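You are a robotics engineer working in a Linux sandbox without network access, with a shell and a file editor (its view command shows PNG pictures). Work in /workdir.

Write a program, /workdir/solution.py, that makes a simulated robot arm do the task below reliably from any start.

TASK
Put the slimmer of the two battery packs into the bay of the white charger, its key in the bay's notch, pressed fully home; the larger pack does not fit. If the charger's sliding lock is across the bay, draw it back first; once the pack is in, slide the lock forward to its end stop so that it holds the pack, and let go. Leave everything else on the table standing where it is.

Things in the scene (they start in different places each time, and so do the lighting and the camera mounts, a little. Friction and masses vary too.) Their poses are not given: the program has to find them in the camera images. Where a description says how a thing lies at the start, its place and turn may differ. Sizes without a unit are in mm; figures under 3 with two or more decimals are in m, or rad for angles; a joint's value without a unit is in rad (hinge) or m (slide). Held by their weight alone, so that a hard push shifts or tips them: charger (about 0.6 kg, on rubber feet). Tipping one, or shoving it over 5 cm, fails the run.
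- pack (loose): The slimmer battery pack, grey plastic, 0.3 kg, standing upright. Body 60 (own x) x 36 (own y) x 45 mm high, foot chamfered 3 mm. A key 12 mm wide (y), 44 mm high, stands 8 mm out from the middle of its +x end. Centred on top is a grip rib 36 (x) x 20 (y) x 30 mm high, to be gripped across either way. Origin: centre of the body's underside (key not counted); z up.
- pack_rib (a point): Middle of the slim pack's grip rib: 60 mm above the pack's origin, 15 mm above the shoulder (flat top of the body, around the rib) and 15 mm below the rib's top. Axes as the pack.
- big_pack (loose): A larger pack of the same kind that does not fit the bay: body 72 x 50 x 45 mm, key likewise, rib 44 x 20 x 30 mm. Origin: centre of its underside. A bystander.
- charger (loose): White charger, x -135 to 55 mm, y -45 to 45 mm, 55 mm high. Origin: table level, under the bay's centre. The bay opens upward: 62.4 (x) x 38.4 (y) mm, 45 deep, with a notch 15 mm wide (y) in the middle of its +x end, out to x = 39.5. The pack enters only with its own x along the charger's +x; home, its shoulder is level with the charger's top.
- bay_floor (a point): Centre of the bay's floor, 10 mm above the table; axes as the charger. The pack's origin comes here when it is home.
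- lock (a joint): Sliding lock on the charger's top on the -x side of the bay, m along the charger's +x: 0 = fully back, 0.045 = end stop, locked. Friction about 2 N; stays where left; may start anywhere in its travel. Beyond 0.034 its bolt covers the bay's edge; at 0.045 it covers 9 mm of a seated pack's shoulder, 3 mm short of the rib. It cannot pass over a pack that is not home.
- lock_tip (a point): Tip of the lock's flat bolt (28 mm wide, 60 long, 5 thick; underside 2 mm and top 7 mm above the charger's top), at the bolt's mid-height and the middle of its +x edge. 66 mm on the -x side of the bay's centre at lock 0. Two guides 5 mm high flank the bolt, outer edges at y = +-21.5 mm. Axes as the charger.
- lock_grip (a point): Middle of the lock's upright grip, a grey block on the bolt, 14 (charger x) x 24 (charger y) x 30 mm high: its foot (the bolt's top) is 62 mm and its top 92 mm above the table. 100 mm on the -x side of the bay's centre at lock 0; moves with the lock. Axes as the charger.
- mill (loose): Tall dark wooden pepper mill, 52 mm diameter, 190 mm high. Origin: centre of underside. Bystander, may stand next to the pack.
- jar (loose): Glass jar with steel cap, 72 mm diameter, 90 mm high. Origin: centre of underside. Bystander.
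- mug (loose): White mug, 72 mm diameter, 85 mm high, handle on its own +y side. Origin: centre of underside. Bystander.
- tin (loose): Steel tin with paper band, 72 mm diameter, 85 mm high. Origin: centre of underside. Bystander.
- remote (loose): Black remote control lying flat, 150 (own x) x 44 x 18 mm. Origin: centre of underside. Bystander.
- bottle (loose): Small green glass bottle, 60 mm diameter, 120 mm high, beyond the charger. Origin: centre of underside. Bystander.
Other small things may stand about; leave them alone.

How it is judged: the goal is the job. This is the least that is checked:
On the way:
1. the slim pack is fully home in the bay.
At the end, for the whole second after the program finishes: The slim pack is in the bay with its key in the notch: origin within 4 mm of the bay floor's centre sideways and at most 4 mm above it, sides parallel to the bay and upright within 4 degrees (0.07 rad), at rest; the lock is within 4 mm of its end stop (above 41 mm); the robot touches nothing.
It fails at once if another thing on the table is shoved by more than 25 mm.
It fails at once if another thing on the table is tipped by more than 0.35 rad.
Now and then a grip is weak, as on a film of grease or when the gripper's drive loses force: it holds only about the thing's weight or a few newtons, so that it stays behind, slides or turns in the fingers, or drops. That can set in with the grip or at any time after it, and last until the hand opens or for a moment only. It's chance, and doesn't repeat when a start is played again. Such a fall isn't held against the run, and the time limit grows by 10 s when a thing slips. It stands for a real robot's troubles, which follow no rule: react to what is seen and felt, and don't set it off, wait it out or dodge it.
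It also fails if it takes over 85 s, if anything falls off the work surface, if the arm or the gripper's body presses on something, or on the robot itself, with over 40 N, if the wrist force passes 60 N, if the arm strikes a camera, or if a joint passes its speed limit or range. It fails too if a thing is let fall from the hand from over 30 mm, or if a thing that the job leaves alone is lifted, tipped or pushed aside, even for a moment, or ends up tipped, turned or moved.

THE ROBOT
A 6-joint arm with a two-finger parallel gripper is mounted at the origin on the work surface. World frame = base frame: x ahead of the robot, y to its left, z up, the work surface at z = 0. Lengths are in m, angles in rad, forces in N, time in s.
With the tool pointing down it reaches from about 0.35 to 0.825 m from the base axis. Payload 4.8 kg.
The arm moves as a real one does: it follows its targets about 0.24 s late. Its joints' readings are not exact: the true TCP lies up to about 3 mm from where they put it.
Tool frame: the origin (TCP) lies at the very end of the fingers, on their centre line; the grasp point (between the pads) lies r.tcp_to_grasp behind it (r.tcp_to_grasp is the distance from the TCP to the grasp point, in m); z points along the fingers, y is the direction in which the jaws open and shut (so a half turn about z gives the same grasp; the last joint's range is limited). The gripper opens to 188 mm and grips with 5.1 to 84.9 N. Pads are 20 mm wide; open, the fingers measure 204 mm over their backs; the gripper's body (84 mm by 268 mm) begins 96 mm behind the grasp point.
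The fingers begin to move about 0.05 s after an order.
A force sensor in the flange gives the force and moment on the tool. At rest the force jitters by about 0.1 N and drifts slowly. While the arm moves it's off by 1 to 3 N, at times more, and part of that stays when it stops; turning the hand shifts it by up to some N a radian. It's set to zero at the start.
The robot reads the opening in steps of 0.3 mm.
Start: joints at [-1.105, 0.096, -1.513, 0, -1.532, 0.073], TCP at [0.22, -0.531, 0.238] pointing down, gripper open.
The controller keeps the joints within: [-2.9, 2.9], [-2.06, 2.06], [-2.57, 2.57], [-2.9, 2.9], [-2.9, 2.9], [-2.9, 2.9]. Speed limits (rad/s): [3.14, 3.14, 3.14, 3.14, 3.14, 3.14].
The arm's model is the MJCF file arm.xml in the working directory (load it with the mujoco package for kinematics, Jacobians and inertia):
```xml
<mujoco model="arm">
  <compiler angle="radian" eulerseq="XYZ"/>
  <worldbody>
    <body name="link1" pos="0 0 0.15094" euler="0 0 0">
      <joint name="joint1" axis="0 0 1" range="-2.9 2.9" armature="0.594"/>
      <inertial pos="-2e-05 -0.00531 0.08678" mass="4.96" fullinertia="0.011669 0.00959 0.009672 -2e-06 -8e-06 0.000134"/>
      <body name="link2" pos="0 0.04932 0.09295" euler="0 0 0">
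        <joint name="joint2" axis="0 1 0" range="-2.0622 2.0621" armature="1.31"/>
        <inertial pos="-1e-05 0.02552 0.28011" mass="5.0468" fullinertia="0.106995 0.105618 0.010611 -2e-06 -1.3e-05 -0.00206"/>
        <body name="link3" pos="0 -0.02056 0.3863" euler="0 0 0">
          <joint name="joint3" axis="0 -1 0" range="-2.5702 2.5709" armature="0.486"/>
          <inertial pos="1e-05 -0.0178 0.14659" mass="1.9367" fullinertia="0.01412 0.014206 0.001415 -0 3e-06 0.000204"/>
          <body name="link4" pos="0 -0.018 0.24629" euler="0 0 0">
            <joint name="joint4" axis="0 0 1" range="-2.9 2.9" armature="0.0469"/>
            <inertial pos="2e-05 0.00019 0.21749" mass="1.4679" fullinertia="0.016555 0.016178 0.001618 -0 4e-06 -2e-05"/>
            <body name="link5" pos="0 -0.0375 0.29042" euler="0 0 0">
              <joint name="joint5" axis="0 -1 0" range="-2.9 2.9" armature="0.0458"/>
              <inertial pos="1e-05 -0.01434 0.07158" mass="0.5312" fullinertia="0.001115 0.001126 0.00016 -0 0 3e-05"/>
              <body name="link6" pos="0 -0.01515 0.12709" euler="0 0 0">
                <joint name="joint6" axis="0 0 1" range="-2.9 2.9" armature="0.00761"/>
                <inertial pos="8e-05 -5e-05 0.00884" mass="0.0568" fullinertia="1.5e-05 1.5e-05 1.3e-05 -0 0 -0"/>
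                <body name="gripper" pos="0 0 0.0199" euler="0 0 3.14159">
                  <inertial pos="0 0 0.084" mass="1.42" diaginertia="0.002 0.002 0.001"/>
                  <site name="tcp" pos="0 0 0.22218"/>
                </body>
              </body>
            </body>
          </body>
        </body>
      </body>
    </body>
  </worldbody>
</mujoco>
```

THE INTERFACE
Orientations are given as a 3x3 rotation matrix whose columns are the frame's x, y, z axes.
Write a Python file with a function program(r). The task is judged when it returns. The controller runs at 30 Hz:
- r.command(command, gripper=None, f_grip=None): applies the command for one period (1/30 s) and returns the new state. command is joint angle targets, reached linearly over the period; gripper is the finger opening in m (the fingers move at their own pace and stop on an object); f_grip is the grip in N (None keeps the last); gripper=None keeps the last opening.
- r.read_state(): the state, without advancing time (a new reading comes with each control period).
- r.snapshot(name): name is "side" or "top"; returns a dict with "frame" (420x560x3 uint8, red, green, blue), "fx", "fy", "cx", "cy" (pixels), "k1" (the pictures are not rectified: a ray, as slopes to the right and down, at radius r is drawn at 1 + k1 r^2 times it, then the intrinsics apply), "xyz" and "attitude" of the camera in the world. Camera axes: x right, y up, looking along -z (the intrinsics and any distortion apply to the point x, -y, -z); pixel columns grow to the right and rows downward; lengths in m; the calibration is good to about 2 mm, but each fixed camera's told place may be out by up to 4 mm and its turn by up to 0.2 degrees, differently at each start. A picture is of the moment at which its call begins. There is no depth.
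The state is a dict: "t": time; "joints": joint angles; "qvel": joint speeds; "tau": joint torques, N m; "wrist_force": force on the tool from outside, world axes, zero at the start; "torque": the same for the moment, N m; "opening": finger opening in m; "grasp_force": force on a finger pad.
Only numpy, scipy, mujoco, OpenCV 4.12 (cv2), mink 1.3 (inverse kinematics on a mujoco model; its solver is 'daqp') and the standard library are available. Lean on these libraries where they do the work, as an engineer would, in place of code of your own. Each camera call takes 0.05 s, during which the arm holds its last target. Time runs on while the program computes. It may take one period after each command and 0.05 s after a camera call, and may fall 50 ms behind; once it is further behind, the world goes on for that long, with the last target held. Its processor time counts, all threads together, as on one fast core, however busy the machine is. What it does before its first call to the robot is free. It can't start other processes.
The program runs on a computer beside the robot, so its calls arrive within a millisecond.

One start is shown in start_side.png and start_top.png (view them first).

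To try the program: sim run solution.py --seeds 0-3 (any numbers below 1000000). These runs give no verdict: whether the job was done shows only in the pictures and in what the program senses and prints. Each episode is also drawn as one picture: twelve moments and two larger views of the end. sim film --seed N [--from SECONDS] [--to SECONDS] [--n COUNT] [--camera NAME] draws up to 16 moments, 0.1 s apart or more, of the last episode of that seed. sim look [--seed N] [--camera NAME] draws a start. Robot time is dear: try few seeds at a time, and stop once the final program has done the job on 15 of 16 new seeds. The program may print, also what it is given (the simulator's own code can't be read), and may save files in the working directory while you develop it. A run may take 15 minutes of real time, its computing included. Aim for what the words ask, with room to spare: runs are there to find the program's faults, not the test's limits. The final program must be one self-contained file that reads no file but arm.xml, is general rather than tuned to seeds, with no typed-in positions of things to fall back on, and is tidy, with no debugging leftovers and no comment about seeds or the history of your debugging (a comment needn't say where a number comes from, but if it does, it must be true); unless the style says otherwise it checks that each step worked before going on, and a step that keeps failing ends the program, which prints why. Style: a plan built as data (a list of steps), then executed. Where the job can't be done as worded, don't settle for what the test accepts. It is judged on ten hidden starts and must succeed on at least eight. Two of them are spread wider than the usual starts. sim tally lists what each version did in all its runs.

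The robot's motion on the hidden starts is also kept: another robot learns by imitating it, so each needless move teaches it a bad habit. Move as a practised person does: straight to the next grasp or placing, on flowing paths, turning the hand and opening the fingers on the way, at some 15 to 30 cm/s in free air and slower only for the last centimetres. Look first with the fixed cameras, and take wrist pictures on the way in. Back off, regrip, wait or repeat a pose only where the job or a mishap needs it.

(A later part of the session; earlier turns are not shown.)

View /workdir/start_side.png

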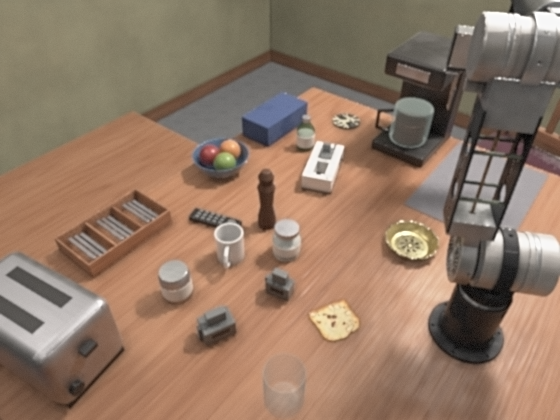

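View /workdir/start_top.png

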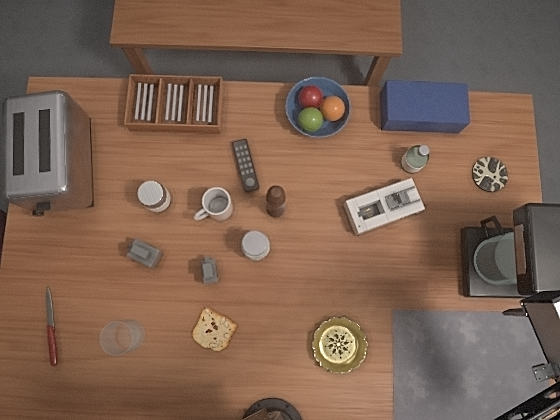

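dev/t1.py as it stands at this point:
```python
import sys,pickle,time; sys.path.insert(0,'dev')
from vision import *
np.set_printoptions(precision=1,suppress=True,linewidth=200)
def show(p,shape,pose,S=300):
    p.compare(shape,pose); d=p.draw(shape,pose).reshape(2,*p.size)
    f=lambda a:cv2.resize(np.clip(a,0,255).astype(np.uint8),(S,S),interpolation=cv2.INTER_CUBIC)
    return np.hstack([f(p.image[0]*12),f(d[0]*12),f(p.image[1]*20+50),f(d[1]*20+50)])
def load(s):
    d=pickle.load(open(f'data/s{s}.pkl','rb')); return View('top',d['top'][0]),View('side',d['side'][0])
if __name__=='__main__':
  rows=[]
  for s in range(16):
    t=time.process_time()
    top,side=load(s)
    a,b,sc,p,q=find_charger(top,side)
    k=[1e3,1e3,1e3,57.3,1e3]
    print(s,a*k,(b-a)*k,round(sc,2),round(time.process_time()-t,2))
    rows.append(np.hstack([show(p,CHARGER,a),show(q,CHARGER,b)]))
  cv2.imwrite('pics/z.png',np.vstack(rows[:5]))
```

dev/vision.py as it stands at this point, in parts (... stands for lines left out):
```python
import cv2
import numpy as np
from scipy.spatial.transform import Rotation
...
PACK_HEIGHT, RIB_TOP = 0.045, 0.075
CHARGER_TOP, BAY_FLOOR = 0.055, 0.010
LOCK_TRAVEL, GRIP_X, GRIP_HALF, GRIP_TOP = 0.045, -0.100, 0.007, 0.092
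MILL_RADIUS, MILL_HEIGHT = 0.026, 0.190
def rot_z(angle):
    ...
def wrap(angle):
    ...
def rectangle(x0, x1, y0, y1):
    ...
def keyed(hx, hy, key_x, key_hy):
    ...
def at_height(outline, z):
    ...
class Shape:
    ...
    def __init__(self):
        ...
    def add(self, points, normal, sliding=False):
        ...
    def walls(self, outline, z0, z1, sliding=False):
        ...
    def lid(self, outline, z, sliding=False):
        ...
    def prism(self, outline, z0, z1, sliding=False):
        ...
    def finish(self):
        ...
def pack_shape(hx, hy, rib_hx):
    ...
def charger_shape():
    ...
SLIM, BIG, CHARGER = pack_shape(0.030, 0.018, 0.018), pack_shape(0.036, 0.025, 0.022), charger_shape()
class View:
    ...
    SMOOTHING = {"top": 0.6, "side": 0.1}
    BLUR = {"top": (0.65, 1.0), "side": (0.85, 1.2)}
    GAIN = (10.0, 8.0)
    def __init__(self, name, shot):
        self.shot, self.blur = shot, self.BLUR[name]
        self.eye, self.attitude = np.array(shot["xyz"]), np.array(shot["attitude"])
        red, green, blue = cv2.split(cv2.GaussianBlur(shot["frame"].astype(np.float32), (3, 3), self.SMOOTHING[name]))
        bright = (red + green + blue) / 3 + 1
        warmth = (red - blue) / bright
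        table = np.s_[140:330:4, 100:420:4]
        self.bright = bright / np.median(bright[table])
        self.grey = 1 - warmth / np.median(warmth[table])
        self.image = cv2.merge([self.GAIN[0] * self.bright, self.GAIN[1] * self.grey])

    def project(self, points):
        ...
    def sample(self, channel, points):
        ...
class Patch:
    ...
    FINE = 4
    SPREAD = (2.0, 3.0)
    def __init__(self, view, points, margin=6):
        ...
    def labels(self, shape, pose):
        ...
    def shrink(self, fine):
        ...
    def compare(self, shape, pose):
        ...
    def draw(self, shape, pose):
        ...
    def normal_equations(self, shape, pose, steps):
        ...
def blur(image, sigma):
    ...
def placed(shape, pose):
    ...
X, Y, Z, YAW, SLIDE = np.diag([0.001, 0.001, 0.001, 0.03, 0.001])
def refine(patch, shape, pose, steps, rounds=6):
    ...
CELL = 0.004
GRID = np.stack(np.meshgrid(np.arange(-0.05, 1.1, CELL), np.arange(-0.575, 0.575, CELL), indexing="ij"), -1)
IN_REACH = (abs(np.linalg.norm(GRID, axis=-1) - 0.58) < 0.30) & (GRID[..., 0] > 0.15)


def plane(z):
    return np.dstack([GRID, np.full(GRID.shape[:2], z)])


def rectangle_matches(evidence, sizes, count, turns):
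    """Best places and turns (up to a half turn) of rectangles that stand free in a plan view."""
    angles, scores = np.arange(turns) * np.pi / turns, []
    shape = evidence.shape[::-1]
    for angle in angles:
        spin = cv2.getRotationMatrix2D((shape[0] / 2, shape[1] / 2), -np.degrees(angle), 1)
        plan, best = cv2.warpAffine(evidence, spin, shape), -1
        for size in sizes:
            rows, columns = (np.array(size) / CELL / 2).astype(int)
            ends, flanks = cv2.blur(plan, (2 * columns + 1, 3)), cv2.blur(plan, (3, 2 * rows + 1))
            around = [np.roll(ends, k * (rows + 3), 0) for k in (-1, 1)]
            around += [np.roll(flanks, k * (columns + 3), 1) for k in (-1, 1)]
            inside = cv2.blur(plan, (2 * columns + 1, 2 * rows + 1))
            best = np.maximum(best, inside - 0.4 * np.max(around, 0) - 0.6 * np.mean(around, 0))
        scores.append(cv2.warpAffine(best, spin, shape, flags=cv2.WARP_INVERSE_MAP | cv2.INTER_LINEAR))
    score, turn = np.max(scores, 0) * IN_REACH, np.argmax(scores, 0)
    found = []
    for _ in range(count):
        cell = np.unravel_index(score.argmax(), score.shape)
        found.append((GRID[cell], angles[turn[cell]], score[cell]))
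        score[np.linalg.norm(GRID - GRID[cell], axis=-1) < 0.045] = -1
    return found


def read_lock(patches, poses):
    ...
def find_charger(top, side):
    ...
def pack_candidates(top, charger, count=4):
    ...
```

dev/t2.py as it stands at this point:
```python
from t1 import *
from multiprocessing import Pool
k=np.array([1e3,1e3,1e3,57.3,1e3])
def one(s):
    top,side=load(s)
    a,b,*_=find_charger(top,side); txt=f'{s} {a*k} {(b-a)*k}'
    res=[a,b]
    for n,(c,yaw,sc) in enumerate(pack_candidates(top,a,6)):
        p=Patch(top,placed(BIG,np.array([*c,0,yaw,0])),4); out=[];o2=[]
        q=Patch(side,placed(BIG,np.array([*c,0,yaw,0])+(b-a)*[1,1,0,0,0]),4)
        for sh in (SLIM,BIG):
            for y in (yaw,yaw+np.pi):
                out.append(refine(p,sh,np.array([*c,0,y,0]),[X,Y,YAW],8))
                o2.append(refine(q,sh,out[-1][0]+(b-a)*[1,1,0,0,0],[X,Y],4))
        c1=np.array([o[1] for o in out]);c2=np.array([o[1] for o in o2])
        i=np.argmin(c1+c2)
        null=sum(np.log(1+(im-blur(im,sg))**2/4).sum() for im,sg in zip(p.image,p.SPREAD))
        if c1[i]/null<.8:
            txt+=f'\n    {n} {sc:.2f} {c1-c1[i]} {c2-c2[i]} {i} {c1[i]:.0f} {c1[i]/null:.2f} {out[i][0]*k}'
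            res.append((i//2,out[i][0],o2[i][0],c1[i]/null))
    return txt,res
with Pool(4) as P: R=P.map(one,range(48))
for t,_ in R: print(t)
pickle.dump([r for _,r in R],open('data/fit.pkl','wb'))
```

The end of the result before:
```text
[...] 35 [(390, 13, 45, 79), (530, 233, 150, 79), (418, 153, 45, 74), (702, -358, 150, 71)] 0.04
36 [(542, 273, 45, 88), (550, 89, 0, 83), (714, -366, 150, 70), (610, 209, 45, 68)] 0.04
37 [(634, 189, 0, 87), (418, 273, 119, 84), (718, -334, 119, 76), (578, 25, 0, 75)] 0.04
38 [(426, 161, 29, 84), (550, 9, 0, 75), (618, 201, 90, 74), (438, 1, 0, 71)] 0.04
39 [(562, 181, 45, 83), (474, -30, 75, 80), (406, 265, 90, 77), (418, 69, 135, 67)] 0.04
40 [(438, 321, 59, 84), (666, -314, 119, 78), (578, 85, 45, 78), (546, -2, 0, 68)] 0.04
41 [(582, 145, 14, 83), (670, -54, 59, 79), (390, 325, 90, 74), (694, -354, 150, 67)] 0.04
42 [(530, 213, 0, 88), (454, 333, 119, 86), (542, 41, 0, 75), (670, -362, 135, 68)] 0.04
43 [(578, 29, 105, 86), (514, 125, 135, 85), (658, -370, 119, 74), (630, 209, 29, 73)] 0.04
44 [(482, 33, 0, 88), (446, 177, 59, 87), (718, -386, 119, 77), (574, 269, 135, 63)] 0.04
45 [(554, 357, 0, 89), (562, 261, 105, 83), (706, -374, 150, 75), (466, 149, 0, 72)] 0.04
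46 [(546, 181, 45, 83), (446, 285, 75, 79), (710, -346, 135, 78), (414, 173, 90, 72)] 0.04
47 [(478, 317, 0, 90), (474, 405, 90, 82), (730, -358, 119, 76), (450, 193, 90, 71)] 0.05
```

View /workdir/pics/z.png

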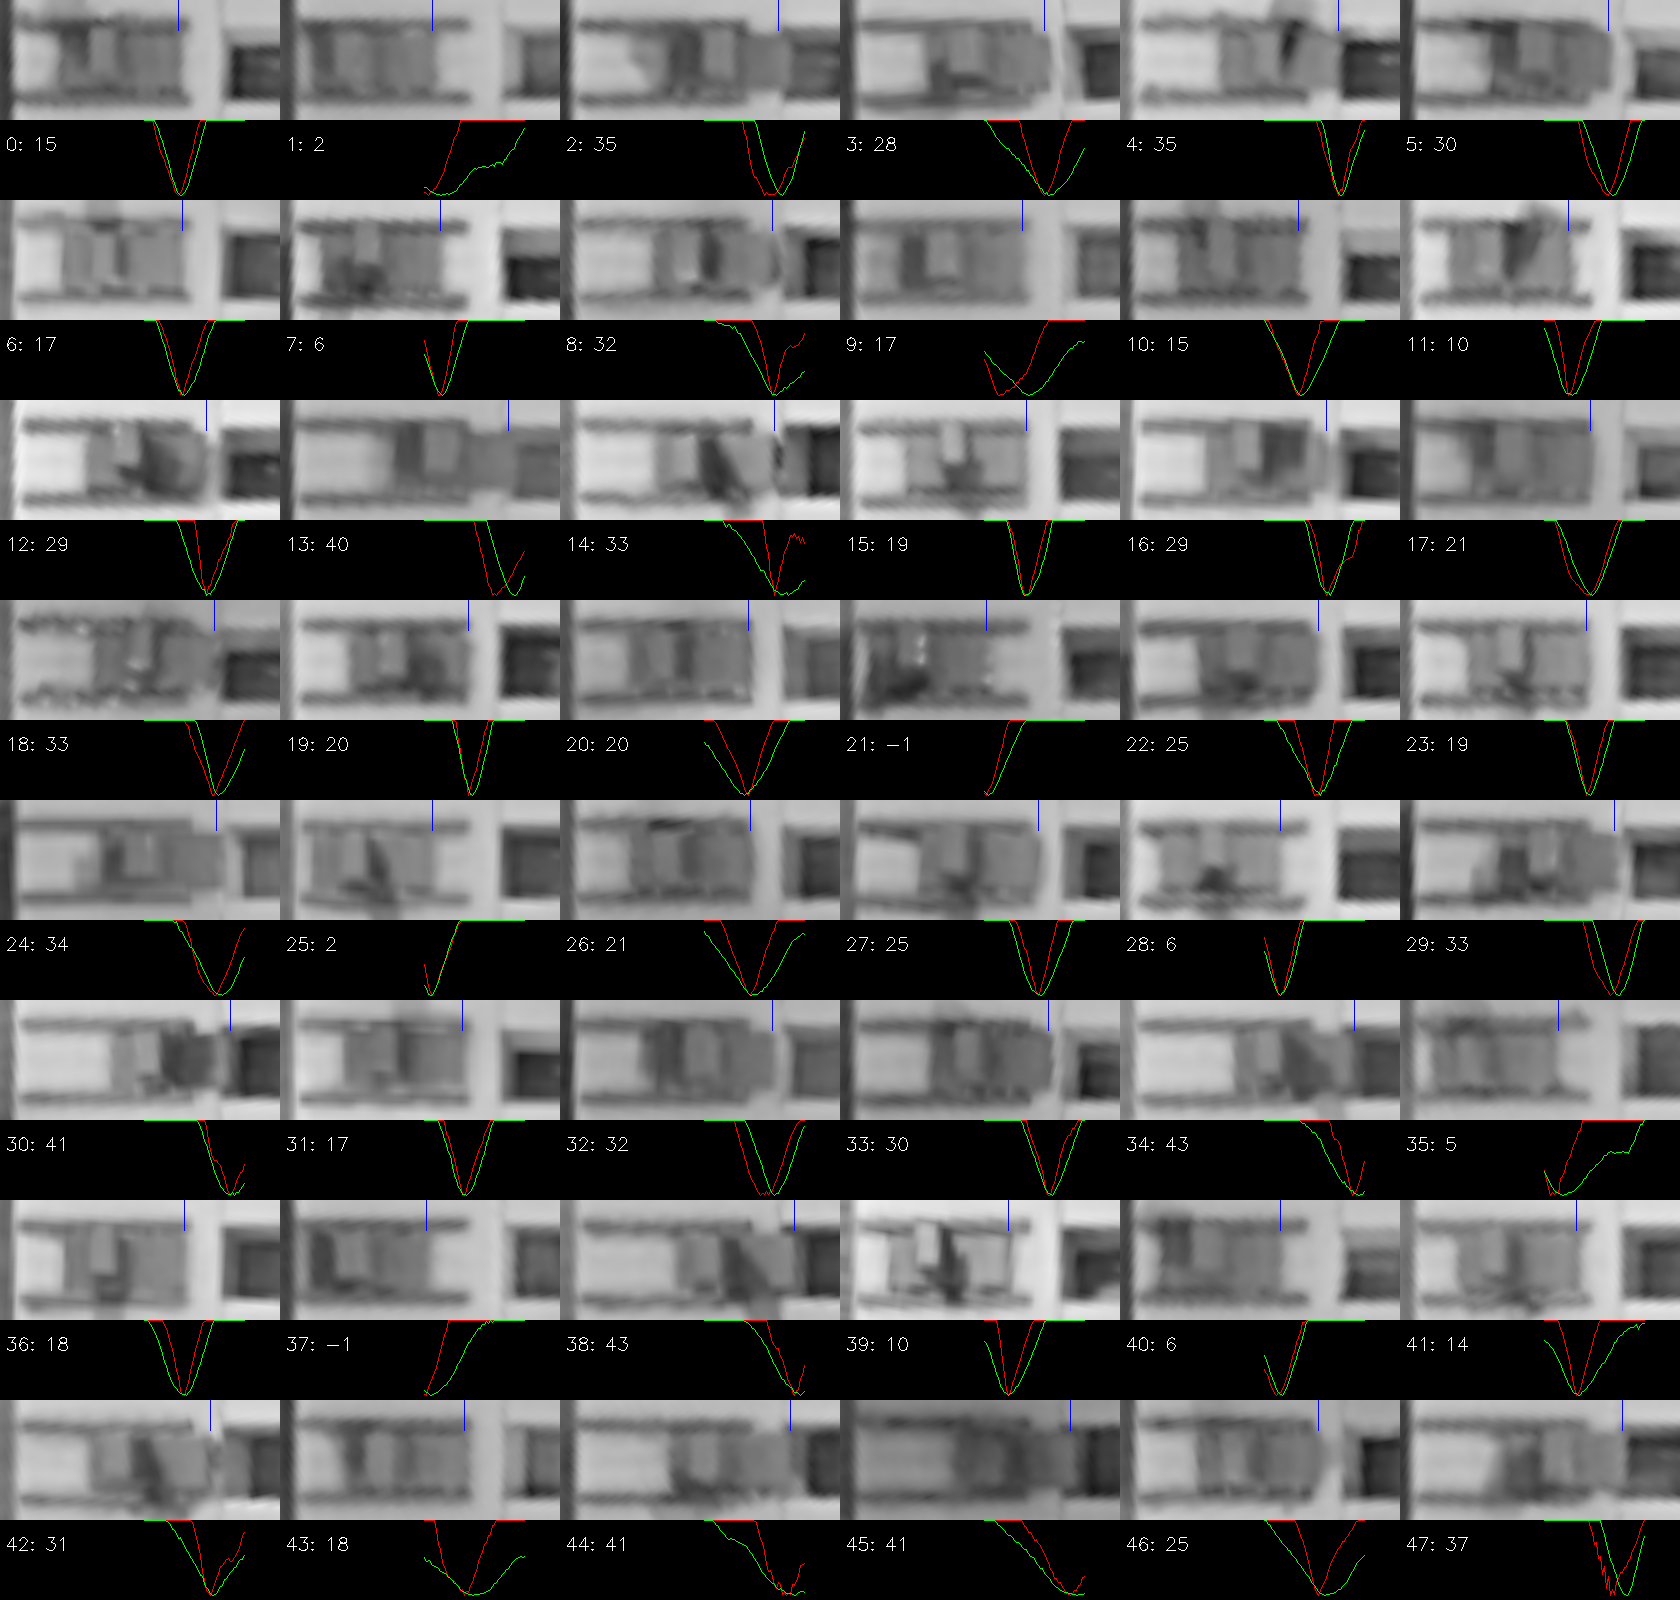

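```bash
cd /workdir; cat > dev/t5.py <<'E'
from t1 import *
ims=[]
for s in (13,15,19,21,34,36,38,30):
    top,side=load(s); w=np.s_[130:300,100:320]
    ims.append(cv2.resize(np.hstack([top.shot['frame'][w][...,::-1],np.dstack([np.clip(top.grey[w]*200,0,255).astype(np.uint8)]*3)]),None,fx=2.2,fy=2.2,interpolation=cv2.INTER_CUBIC))
cv2.imwrite('pics/z.png',np.hstack([np.vstack(ims[:4]),np.vstack(ims[4:])]))
E
python dev/t5.py
```

View /workdir/pics/z.png

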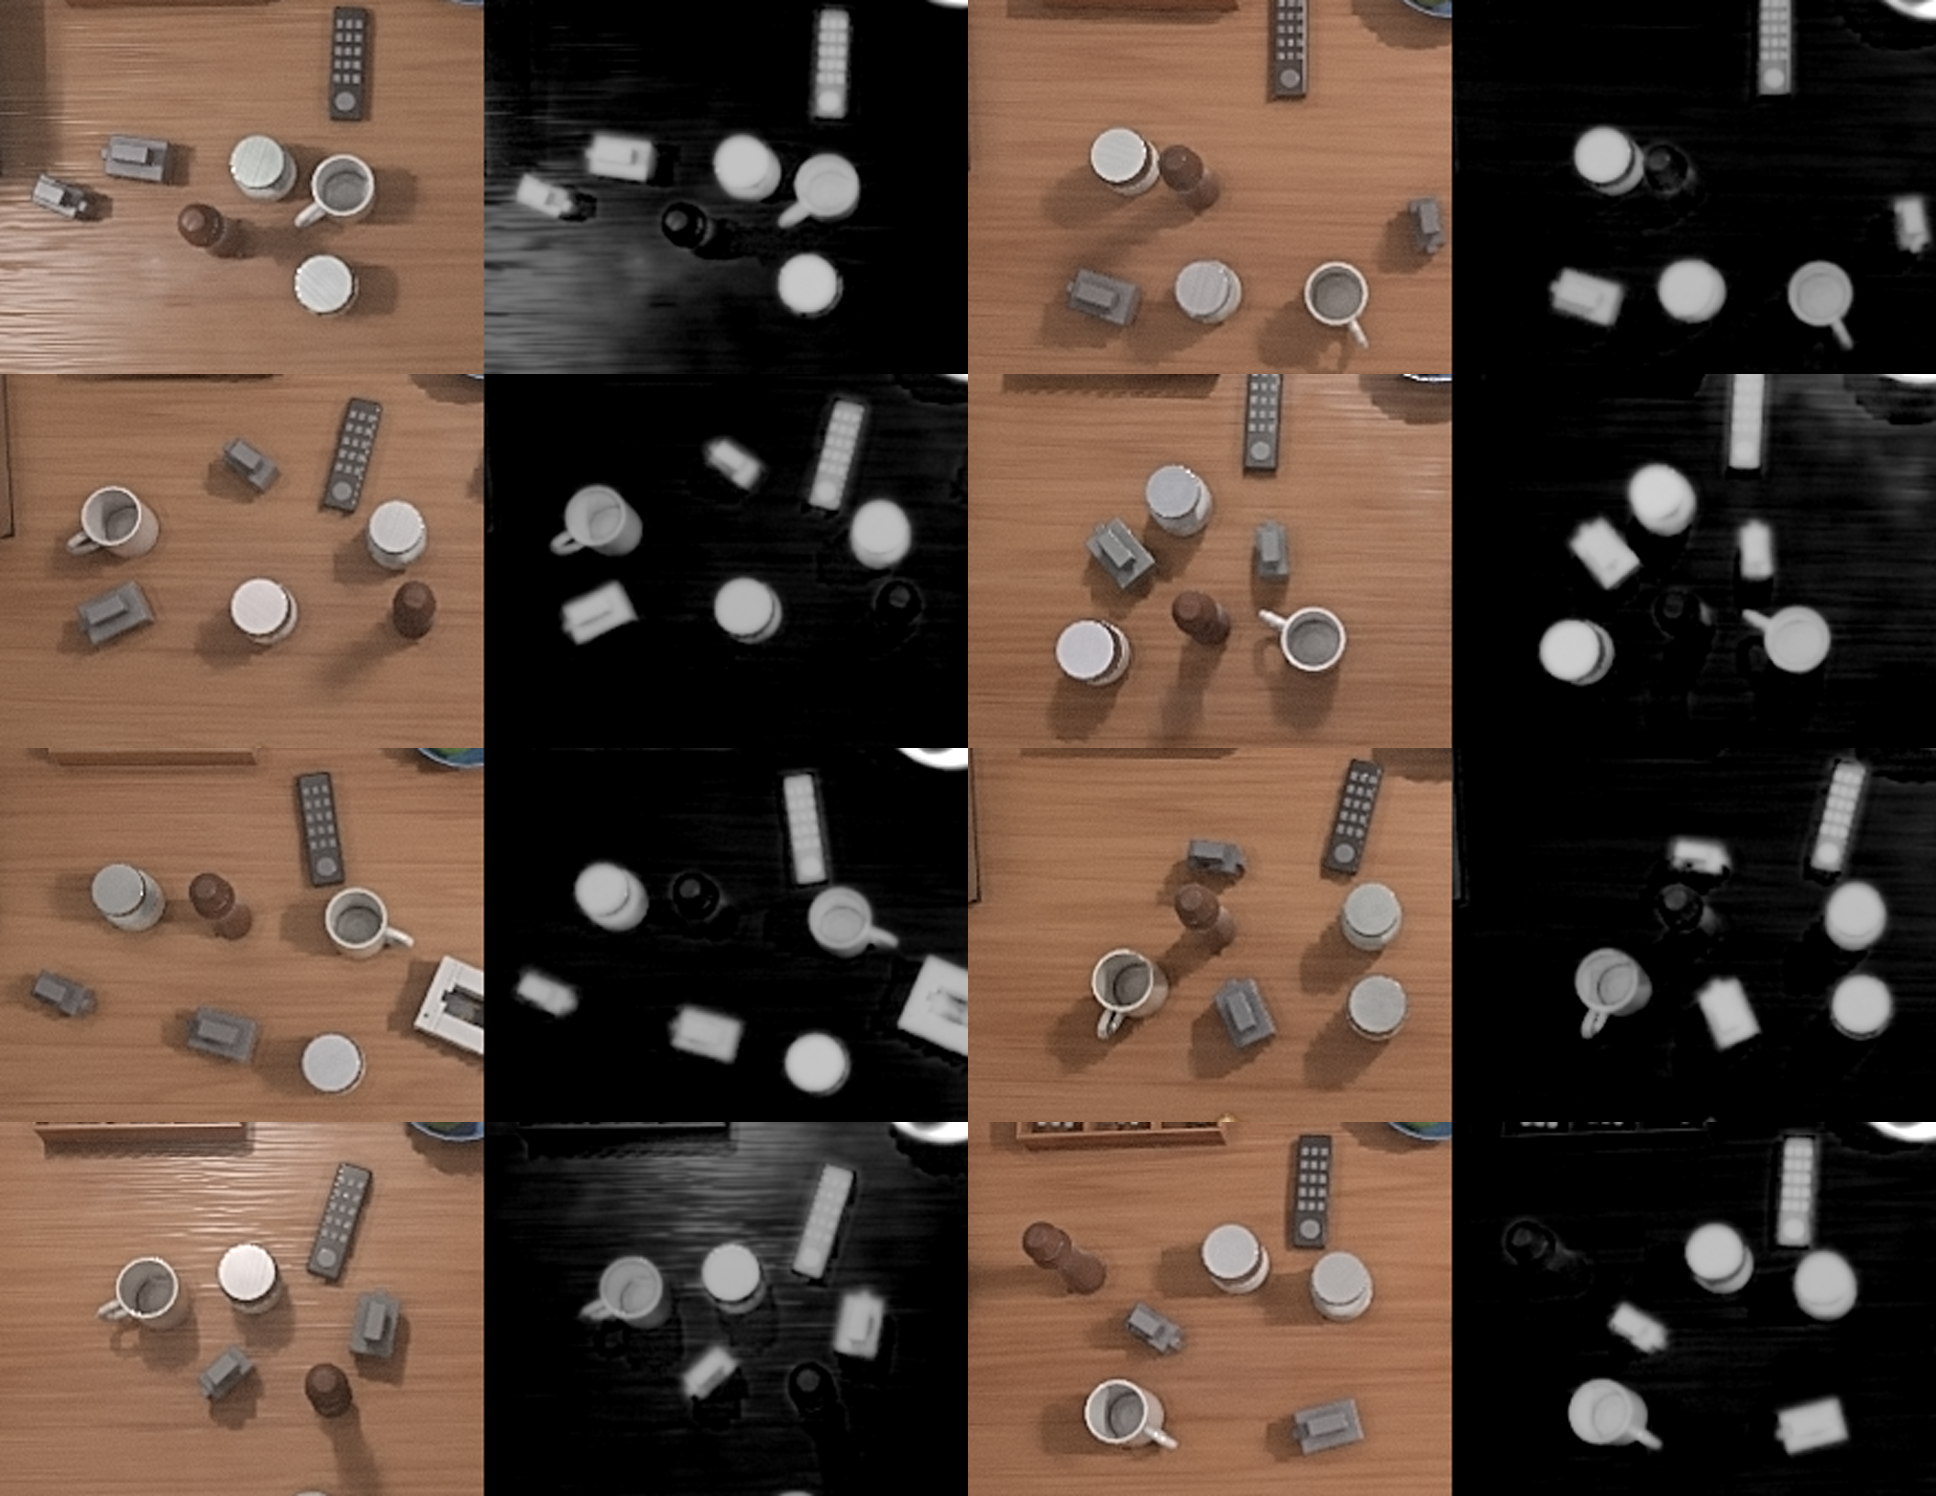

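```bash
cd /workdir; python - <<'E'
s=open('dev/vision.py').read()
a=s.index('def rectangle_matches')
s=s[:a]+'''def rectangle_matches(evidence, size, count, turns):
    """Best places and turns (up to a half turn) of a rectangle that stands free in a plan view."""
    rows, columns = (np.array(size) / CELL / 2).astype(int)
    angles, scores, shape = np.arange(turns) * np.pi / turns, [], evidence.shape[::-1]
    for angle in angles:
        spin = cv2.getRotationMatrix2D((shape[0] / 2, shape[1] / 2), -np.degrees(angle), 1)
        plan = cv2.warpAffine(evidence, spin, shape)
        ends, flanks = cv2.blur(plan, (2 * columns + 1, 3)), cv2.blur(plan, (3, 2 * rows + 1))
        around = [np.roll(ends, k * (rows + 3), 0) for k in (-1, 1)]
        around += [np.roll(flanks, k * (columns + 2), 1) for k in (-1, 1)]
        score = cv2.blur(plan, (2 * columns + 1, 2 * rows + 1)) - 0.4 * np.max(around, 0) - np.mean(around, 0)
        scores.append(cv2.warpAffine(score, spin, shape, flags=cv2.WARP_INVERSE_MAP | cv2.INTER_LINEAR))
    score, turn = np.max(scores, 0) * IN_REACH, np.argmax(scores, 0)
    found = []
    for _ in range(count):
        cell = np.unravel_index(score.argmax(), score.shape)
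        found.append((GRID[cell], angles[turn[cell]], score[cell]))
        score[np.linalg.norm(GRID - GRID[cell], axis=-1) < 0.045] = -1
    return found


def read_lock(views, poses):
    """The lock's position, given the charger's pose as each view has it."""
    patches = [Patch(view, placed(CHARGER, pose)) for view, pose in zip(views, poses)]
    mismatch = lambda lock: sum(p.compare(CHARGER, np.append(q[:4], lock)) for p, q in zip(patches, poses))
    rough = min(np.arange(0.003, LOCK_TRAVEL, 0.008), key=mismatch)
    near = rough + np.array([-0.004, -0.002, 0, 0.002, 0.004, 0.006])
    return float(np.clip(min(near, key=mismatch), 0, LOCK_TRAVEL))


def find_charger(top, side):
    """The charger's pose as the top camera has it and as the side camera has it."""
    white = np.clip(2 * top.grey - 0.6, 0, 1) * np.clip(top.bright / 0.8 - 0.5, 0, 1)
    (centre, yaw, score), = rectangle_matches(top.sample(white, plane(CHARGER_TOP)), (0.188, 0.092), 1, 30)
    guesses = [np.array([*(centre + 0.040 * rot_z(a)[:2, 0]), 0, a, 0.02]) for a in (yaw, yaw + np.pi)]
    patch, steps = Patch(top, placed(CHARGER, guesses[0])), [X, Y, YAW / 3, 2 * SLIDE]
    pose, _ = min((refine(patch, CHARGER, g, steps, 2) for g in guesses), key=lambda fit: fit[1])
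    from_top, _ = refine(patch, CHARGER, pose, steps)
    from_side, _ = refine(Patch(side, placed(CHARGER, from_top)), CHARGER, from_top, steps, 10)
    from_top[4] = from_side[4] = read_lock((top, side), (from_top, from_side))
    return from_top, from_side, score


def find_pack(top, side, shift):
    """The slim pack's pose in each view. shift: where the side camera puts things, less the top one."""
    grey = np.clip(1.8 * top.grey - 0.35, 0, 1)
    for centre, yaw, score in rectangle_matches(top.sample(grey, plane(PACK_HEIGHT)), (0.060, 0.036), 3, 12):
        guess = np.array([*centre, 0, yaw, 0])
        above, aslant = Patch(top, placed(BIG, guess), 4), Patch(side, placed(BIG, guess + shift), 4)
        fits = []
        for shape, turn in ((SLIM, 0), (SLIM, np.pi), (BIG, 0), (BIG, np.pi)):
            from_top, a = refine(above, shape, guess + [0, 0, 0, turn, 0], [X, Y, YAW], 8 if shape is SLIM else 2)
            from_side, b = refine(aslant, shape, from_top + shift, [X, Y], 4 if shape is SLIM else 1)
            fits.append((a + b, shape, from_top, from_side,a,b))
        _, shape, from_top, from_side,a,b = min(fits, key=lambda fit: fit[0])
        yield shape is SLIM, score, from_top, from_side, np.array([[f[4]-a,f[5]-b] for f in fits]).ravel()


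def find_mill(top, side):
    """Where the pepper mill stands: an upright line that is dark and redder than the wood in both views."""
    score = 0
    for view in (top, side):
        evidence = blur(np.clip(view.redder / 0.06, 0, 1) * np.clip((1.1 - view.bright) / 0.4, 0, 1) * (view.grey < 0.6), 3)
        score = score + np.mean([view.sample(evidence, plane(z)) for z in np.linspace(0.02, 0.175, 6)], 0)
    cell = np.unravel_index((score * IN_REACH).argmax(), score.shape)
    return GRID[cell], score[cell]
'''
s=s.replace('''        self.image = cv2.merge''','''        hue = np.median(((red - green) / (red - blue + 1e-3))[table])
        self.redder = (red - green - hue * (red - blue)) / bright
        self.image = cv2.merge''')
open('dev/vision.py','w').write(s)
E
cat > dev/t2.py <<'E'
from t1 import *
from multiprocessing import Pool
k=np.array([1e3,1e3,1e3,57.3,1e3])
def one(s):
    t0=time.process_time()
    top,side=load(s)
    a,b,sc=find_charger(top,side); t1=time.process_time()
    g=find_pack(top,side,(b-a)*[1,1,0,0,0]); ok,ps,p,q,c=next(g); t2=time.process_time()
    m,ms=find_mill(top,side); t3=time.process_time()
    n=next(g)
    txt=f'{s} {sc:.2f} L{a[4]*1e3:.0f} {ok} {ps:.2f} {p*k} {((q-p-b+a)*k)[:2]} {c.round()} next {n[0]} {n[1]:.2f} mill {ms:.2f} {((m-p[:2])@rot_z(p[3])[:2,:2]*1e3).round()} t {t1-t0:.2f} {t2-t1:.2f} {t3-t2:.2f}'
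    ims=[]
    for v in (top,side):
        f=v.shot['frame'][...,::-1].copy(); u=v.project(np.array([[*m,0],[*m,.19]])); c=u.mean(0).astype(int)
        f=cv2.resize(f[c[1]-45:c[1]+45,c[0]-35:c[0]+35],None,fx=2,fy=2); cv2.polylines(f,[((u-c+[35,45])*2).astype(np.int32)],0,(0,255,0)); ims.append(f)
    return txt,(a,b,p,q,m),np.hstack(ims)
with Pool(4) as P: R=P.map(one,range(48))
for t,*_ in R: print(t)
pickle.dump([r[1] for r in R],open('data/fit.pkl','wb'))
cv2.imwrite('pics/z.png',np.vstack([np.hstack([r[2] for r in R[i*6:i*6+6]]) for i in range(8)]))
E
OMP_NUM_THREADS=1 python dev/t2.py
```

View /workdir/pics/z.png

```text
0 0.59 L15 True 0.75 [527.5 121.7   0.  289.8   0. ] [ 0.4 -3.4] [ 48.   1.   0.   0. 323. 114. 307. 176.] next True 0.55 mill 1.33 [-115.  -62.] t 0.40 0.09 0.07
1 0.64 L3 True 0.81 [490.1 -34.2   0.  184.7   0. ] [-0.8  2.4] [ 38.  18.   0.   0. 216. 262. 201. 217.] next True 0.50 mill 0.69 [-369.   55.] t 0.35 0.09 0.07
2 0.62 L35 True 0.74 [423.7 274.7   0.  165.4   0. ] [-1.8  0.2] [  0.   0.  32.  58. 299. 409. 282. 469.] next True 0.59 mill 1.44 [-26. -84.] t 0.37 0.08 0.06
3 0.64 L29 True 0.74 [538.6  40.8   0.  308.2   0. ] [-1.5  2.4] [ 50.  29.   0.   0. 328. 291. 319. 332.] next True 0.60 mill 1.26 [-43. -99.] t 0.35 0.10 0.07
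4 0.70 L35 True 0.75 [664.8 156.6   0.  154.7   0. ] [-1.3  1.8] [  0.   0.  36.  21. 178. 185. 187. 199.] next True 0.50 mill 1.03 [232. -45.] t 0.40 0.10 0.07
5 0.52 L31 True 0.74 [566.4 -22.4   0.  223.7   0. ] [-0.7  2.5] [ 69.   2.   0.   0. 265. 193. 248. 183.] next True 0.39 mill 1.25 [  -5. -266.] t 0.33 0.10 0.06
6 0.73 L17 True 0.75 [357.3 384.4   0.  102.8   0. ] [1.  4.5] [  0.   0.  49. 109. 343. 623. 369. 788.] next True 0.56 mill 1.11 [-391.  -43.] t 0.35 0.10 0.07
7 0.59 L5 True 0.74 [459.  317.    0.   56.8   0. ] [-2.9  3.8] [  0.   0.  -6.  65. 308. 508. 294. 548.] next True 0.53 mill 1.41 [-140. -224.] t 0.36 0.09 0.07
8 0.71 L33 True 0.72 [459.7  84.6   0.  320.    0. ] [-1.   1.5] [ 59.  -3.   0.   0. 288. 274. 262. 299.] next True 0.53 mill 1.33 [-48. 216.] t 0.35 0.09 0.07
9 0.65 L13 True 0.72 [452.2 263.8   0.  258.3   0. ] [-1.9 -2.2] [ 47.  26.   0.   0. 303. 242. 310. 253.] next True 0.54 mill 1.59 [201. 170.] t 0.38 0.10 0.07
10 0.47 L15 True 0.79 [478.2 240.8   0.  149.8   0. ] [-0.9 -1.4] [  0.   0.  62.  24. 282. 244. 276. 370.] next True 0.55 mill 0.98 [-126.   33.] t 0.35 0.09 0.07
11 0.64 L11 True 0.75 [421.8 352.2   0.  282.6   0. ] [-0.1  2.6] [ 51.  37.   0.   0. 203. 341. 183. 342.] next True 0.50 mill 0.98 [375. 105.] t 0.39 0.09 0.06
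12 0.65 L29 True 0.77 [478.7 312.9   0.   97.1   0. ] [-4.1  2. ] [  0.   0.   9.  61. 235. 476. 264. 604.] next True 0.50 mill 0.80 [-422. -346.] t 0.36 0.10 0.07
13 0.68 L41 True 0.44 [ 679.3 -552.7    0.   198.5    0. ] [2.5 8.2] [  4.  15.   0.   0. 148. 107. 149. 101.] next True 0.42 mill 1.22 [ -49. -795.] t 0.34 0.10 0.07
14 0.70 L33 True 0.65 [482.3 362.9   0.  203.2   0. ] [-0.5  2.2] [ 78. 143.   0.   0. 316. 668. 329. 535.] next True 0.47 mill 0.82 [-187.  539.] t 0.34 0.11 0.07
15 0.71 L19 True 0.68 [651.4 202.6   0.   53.2   0. ] [0.2 1.5] [  0.   0.  15.  58. 165. 394. 172. 373.] next True 0.53 mill 1.36 [-281.   32.] t 0.37 0.10 0.07
16 0.64 L29 True 0.72 [520.8 145.3   0.   52.4   0. ] [-0.8  4.5] [  0.   0.  22.  47. 220. 415. 239. 410.] next True 0.70 mill 1.56 [ -69. -100.] t 0.30 0.10 0.07
17 0.59 L21 True 0.82 [574.  321.6   0.   86.7   0. ] [-2.4  6.1] [  0.   0.  30.  47. 231. 359. 235. 446.] next True 0.44 mill 0.84 [-273.   -8.] t 0.34 0.10 0.07
18 0.51 L33 True 0.77 [466.  -64.2   0.  316.1   0. ] [1.3 1.8] [ 33.  16.   0.   0. 194. 258. 183. 284.] next True 0.54 mill 1.26 [-173.  163.] t 0.37 0.10 0.07
19 0.68 L21 True 0.69 [482.4 399.    0.  244.1   0. ] [-1.2  7.2] [ 24.  85.   0.   0. 156. 700. 147. 676.] next True 0.52 mill 1.34 [138. 178.] t 0.36 0.11 0.06
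20 0.57 L19 True 0.61 [631.6 250.5   0.  150.8   0. ] [-1.3  0.8] [  0.   0.  52.  55. 245. 293. 282. 343.] next True 0.52 mill 0.77 [-361.  157.] t 0.33 0.10 0.06
21 0.63 L0 True 0.68 [485.2 191.2   0.  132.5   0. ] [ 0.4 -0.7] [  0.   0.  29.  81. 267. 311. 268. 354.] next True 0.47 mill 1.27 [-64. 111.] t 0.37 0.10 0.07
22 0.68 L25 True 0.75 [565.3  98.6   0.   83.    0. ] [-0.2 -0.8] [  0.   0.  28.  79. 322. 267. 311. 363.] next True 0.58 mill 0.68 [-147. -325.] t 0.30 0.09 0.07
23 0.65 L19 True 0.74 [542.8 -52.3   0.   30.9   0. ] [-2.1 -1.8] [  0.   0.  37.  39. 259. 401. 260. 396.] next True 0.59 mill 1.19 [ 96. 396.] t 0.36 0.10 0.07
24 0.73 L33 True 0.85 [478.3  -9.8   0.  182.7   0. ] [-1.1  3.8] [ 77.  22.   0.   0. 367. 322. 325. 275.] next True 0.49 mill 1.93 [-119. -330.] t 0.32 0.09 0.07
25 0.71 L1 True 0.76 [493.   58.1   0.  -11.2   0. ] [0.3 2.3] [  0.   0.  29.   1. 185. 373. 204. 298.] next True 0.46 mill 1.18 [-147.  272.] t 0.36 0.09 0.07
26 0.64 L21 True 0.74 [368.5 223.2   0.  131.8   0. ] [-3.1  3. ] [  0.   0.  35.  84. 236. 362. 256. 497.] next True 0.52 mill 1.21 [-240.  -67.] t 0.34 0.10 0.07
27 0.63 L25 True 0.68 [684.8 210.6   0.  280.4   0. ] [-0.5  0.1] [ 70. -13.   0.   0. 355. 359. 326. 404.] next True 0.58 mill 0.86 [-158. -251.] t 0.33 0.09 0.07
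28 0.72 L7 True 0.76 [459.4 194.8   0.  288.1   0. ] [ 1.4 -0.8] [ 58.  35.   0.   0. 303. 348. 272. 410.] next True 0.53 mill 1.08 [158.  65.] t 0.34 0.08 0.06
29 0.66 L33 True 0.76 [498.4 252.8   0.  280.1   0. ] [ 0.3 -1. ] [ 68.  15.   0.   0. 351. 330. 312. 381.] next True 0.57 mill 1.15 [ 217. -104.] t 0.33 0.09 0.06
30 0.72 L41 True 0.72 [536.  252.4   0.  236.6   0. ] [0.3 6.1] [ 54.  31.   0.   0. 200. 635. 190. 619.] next True 0.61 mill 1.47 [-121.    9.] t 0.35 0.10 0.07
31 0.57 L17 True 0.73 [432.   59.9   0.  107.4   0. ] [1.2 1.5] [  0.   0.  49.  46. 320. 299. 343. 314.] next True 0.53 mill 0.97 [ -42. -111.] t 0.31 0.09 0.06
32 0.65 L31 True 0.50 [435.6 326.4   0.   80.1   0. ] [-0.3 -0.4] [  0.   0.  19.  94. 262. 450. 299. 515.] next True 0.47 mill 0.88 [  15. -142.] t 0.33 0.09 0.06
33 0.57 L31 True 0.75 [618.9  66.7   0.  221.2   0. ] [-2.  -0.9] [ 54.  13.   0.   0. 214. 128. 204. 135.] next True 0.58 mill 0.91 [169. -87.] t 0.35 0.10 0.07
34 0.68 L43 True 0.70 [502.1 -78.4   0.  189.9   0. ] [0.6 0.7] [ 40.  30.   0.   0. 225. 408. 200. 358.] next True 0.60 mill 0.95 [-364.   52.] t 0.32 0.09 0.07
35 0.70 L3 True 0.73 [529.9 233.7   0.  330.1   0. ] [-0.8 -0.6] [ 52.  14.   0.   0. 239. 309. 208. 324.] next True 0.54 mill 1.11 [39. 77.] t 0.34 0.11 0.07
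36 0.70 L17 True 0.75 [548.6  90.3   0.  185.6   0. ] [-4.3  1.6] [-25.  36.   0.   0. 211. 296. 225. 228.] next True 0.56 mill 1.51 [ 87. -87.] t 0.33 0.10 0.07
37 0.65 L0 True 0.81 [632.3 188.7   0.   -0.9   0. ] [-0.2  4.8] [  0.   0.  26.  13. 245. 324. 260. 297.] next True 0.51 mill 1.53 [-200. -171.] t 0.36 0.09 0.07
38 0.67 L45 True 0.69 [618.4 205.5   0.  261.9   0. ] [0.8 2.2] [ 57.  40.   0.   0. 272. 256. 253. 294.] next True 0.47 mill 0.82 [230. 287.] t 0.34 0.09 0.07
39 0.56 L11 True 0.73 [475.5 -29.6   0.  254.9   0. ] [ 0.7 -1.5] [ 30. -10.   0.   0. 279. 231. 280. 320.] next True 0.69 mill 1.16 [-195.  -87.] t 0.33 0.08 0.07
40 0.58 L5 True 0.73 [580.6  89.3   0.  222.2   0. ] [0.3 5.5] [ 63.  25.   0.   0. 256. 239. 224. 239.] next True 0.41 mill 0.72 [-100.  296.] t 0.38 0.10 0.06
41 0.71 L15 True 0.66 [670.8 -54.6   0.  245.1   0. ] [1.4 1.9] [ 52.   3.   0.   0. 328. 176. 293. 186.] next True 0.46 mill 0.68 [-76. 175.] t 0.35 0.09 0.07
42 0.64 L31 True 0.84 [527.7 213.    0.   -1.1   0. ] [-0.4  1.6] [  0.   0.  47.  10. 200. 500. 215. 418.] next True 0.59 mill 1.16 [-105.  -26.] t 0.35 0.09 0.07
43 0.59 L19 True 0.76 [514.  125.6   0.  321.1   0. ] [2.  2.2] [ 29.  10.   0.   0. 313. 245. 307. 244.] next True 0.54 mill 0.88 [-51. 127.] t 0.37 0.10 0.07
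44 0.64 L41 True 0.83 [482.6  32.1   0.   -1.6   0. ] [-3.8  5.1] [  0.   0.  27.  33. 316. 221. 321. 207.] next True 0.52 mill 1.45 [87. 31.] t 0.34 0.09 0.07
45 0.55 L41 True 0.58 [ 681.6 -555.2    0.   191.4    0. ] [4.6 4.1] [ 18.   5.   0.   0. 202.  55. 160.  49.] next True 0.58 mill 0.98 [ 108. -638.] t 0.35 0.10 0.06
46 0.62 L25 True 0.72 [444.4 284.9   0.   68.8   0. ] [-2.1  5.7] [  0.   0.  27.  60. 262. 403. 275. 396.] next True 0.61 mill 1.01 [-195. -249.] t 0.33 0.10 0.06
47 0.68 L37 True 0.79 [472.4 405.3   0.   92.6   0. ] [ 0.2 -1.7] [  0.   0.  23. 152. 316. 529. 329. 653.] next True 0.50 mill 0.95 [-506. -379.] t 0.41 0.10 0.06
```

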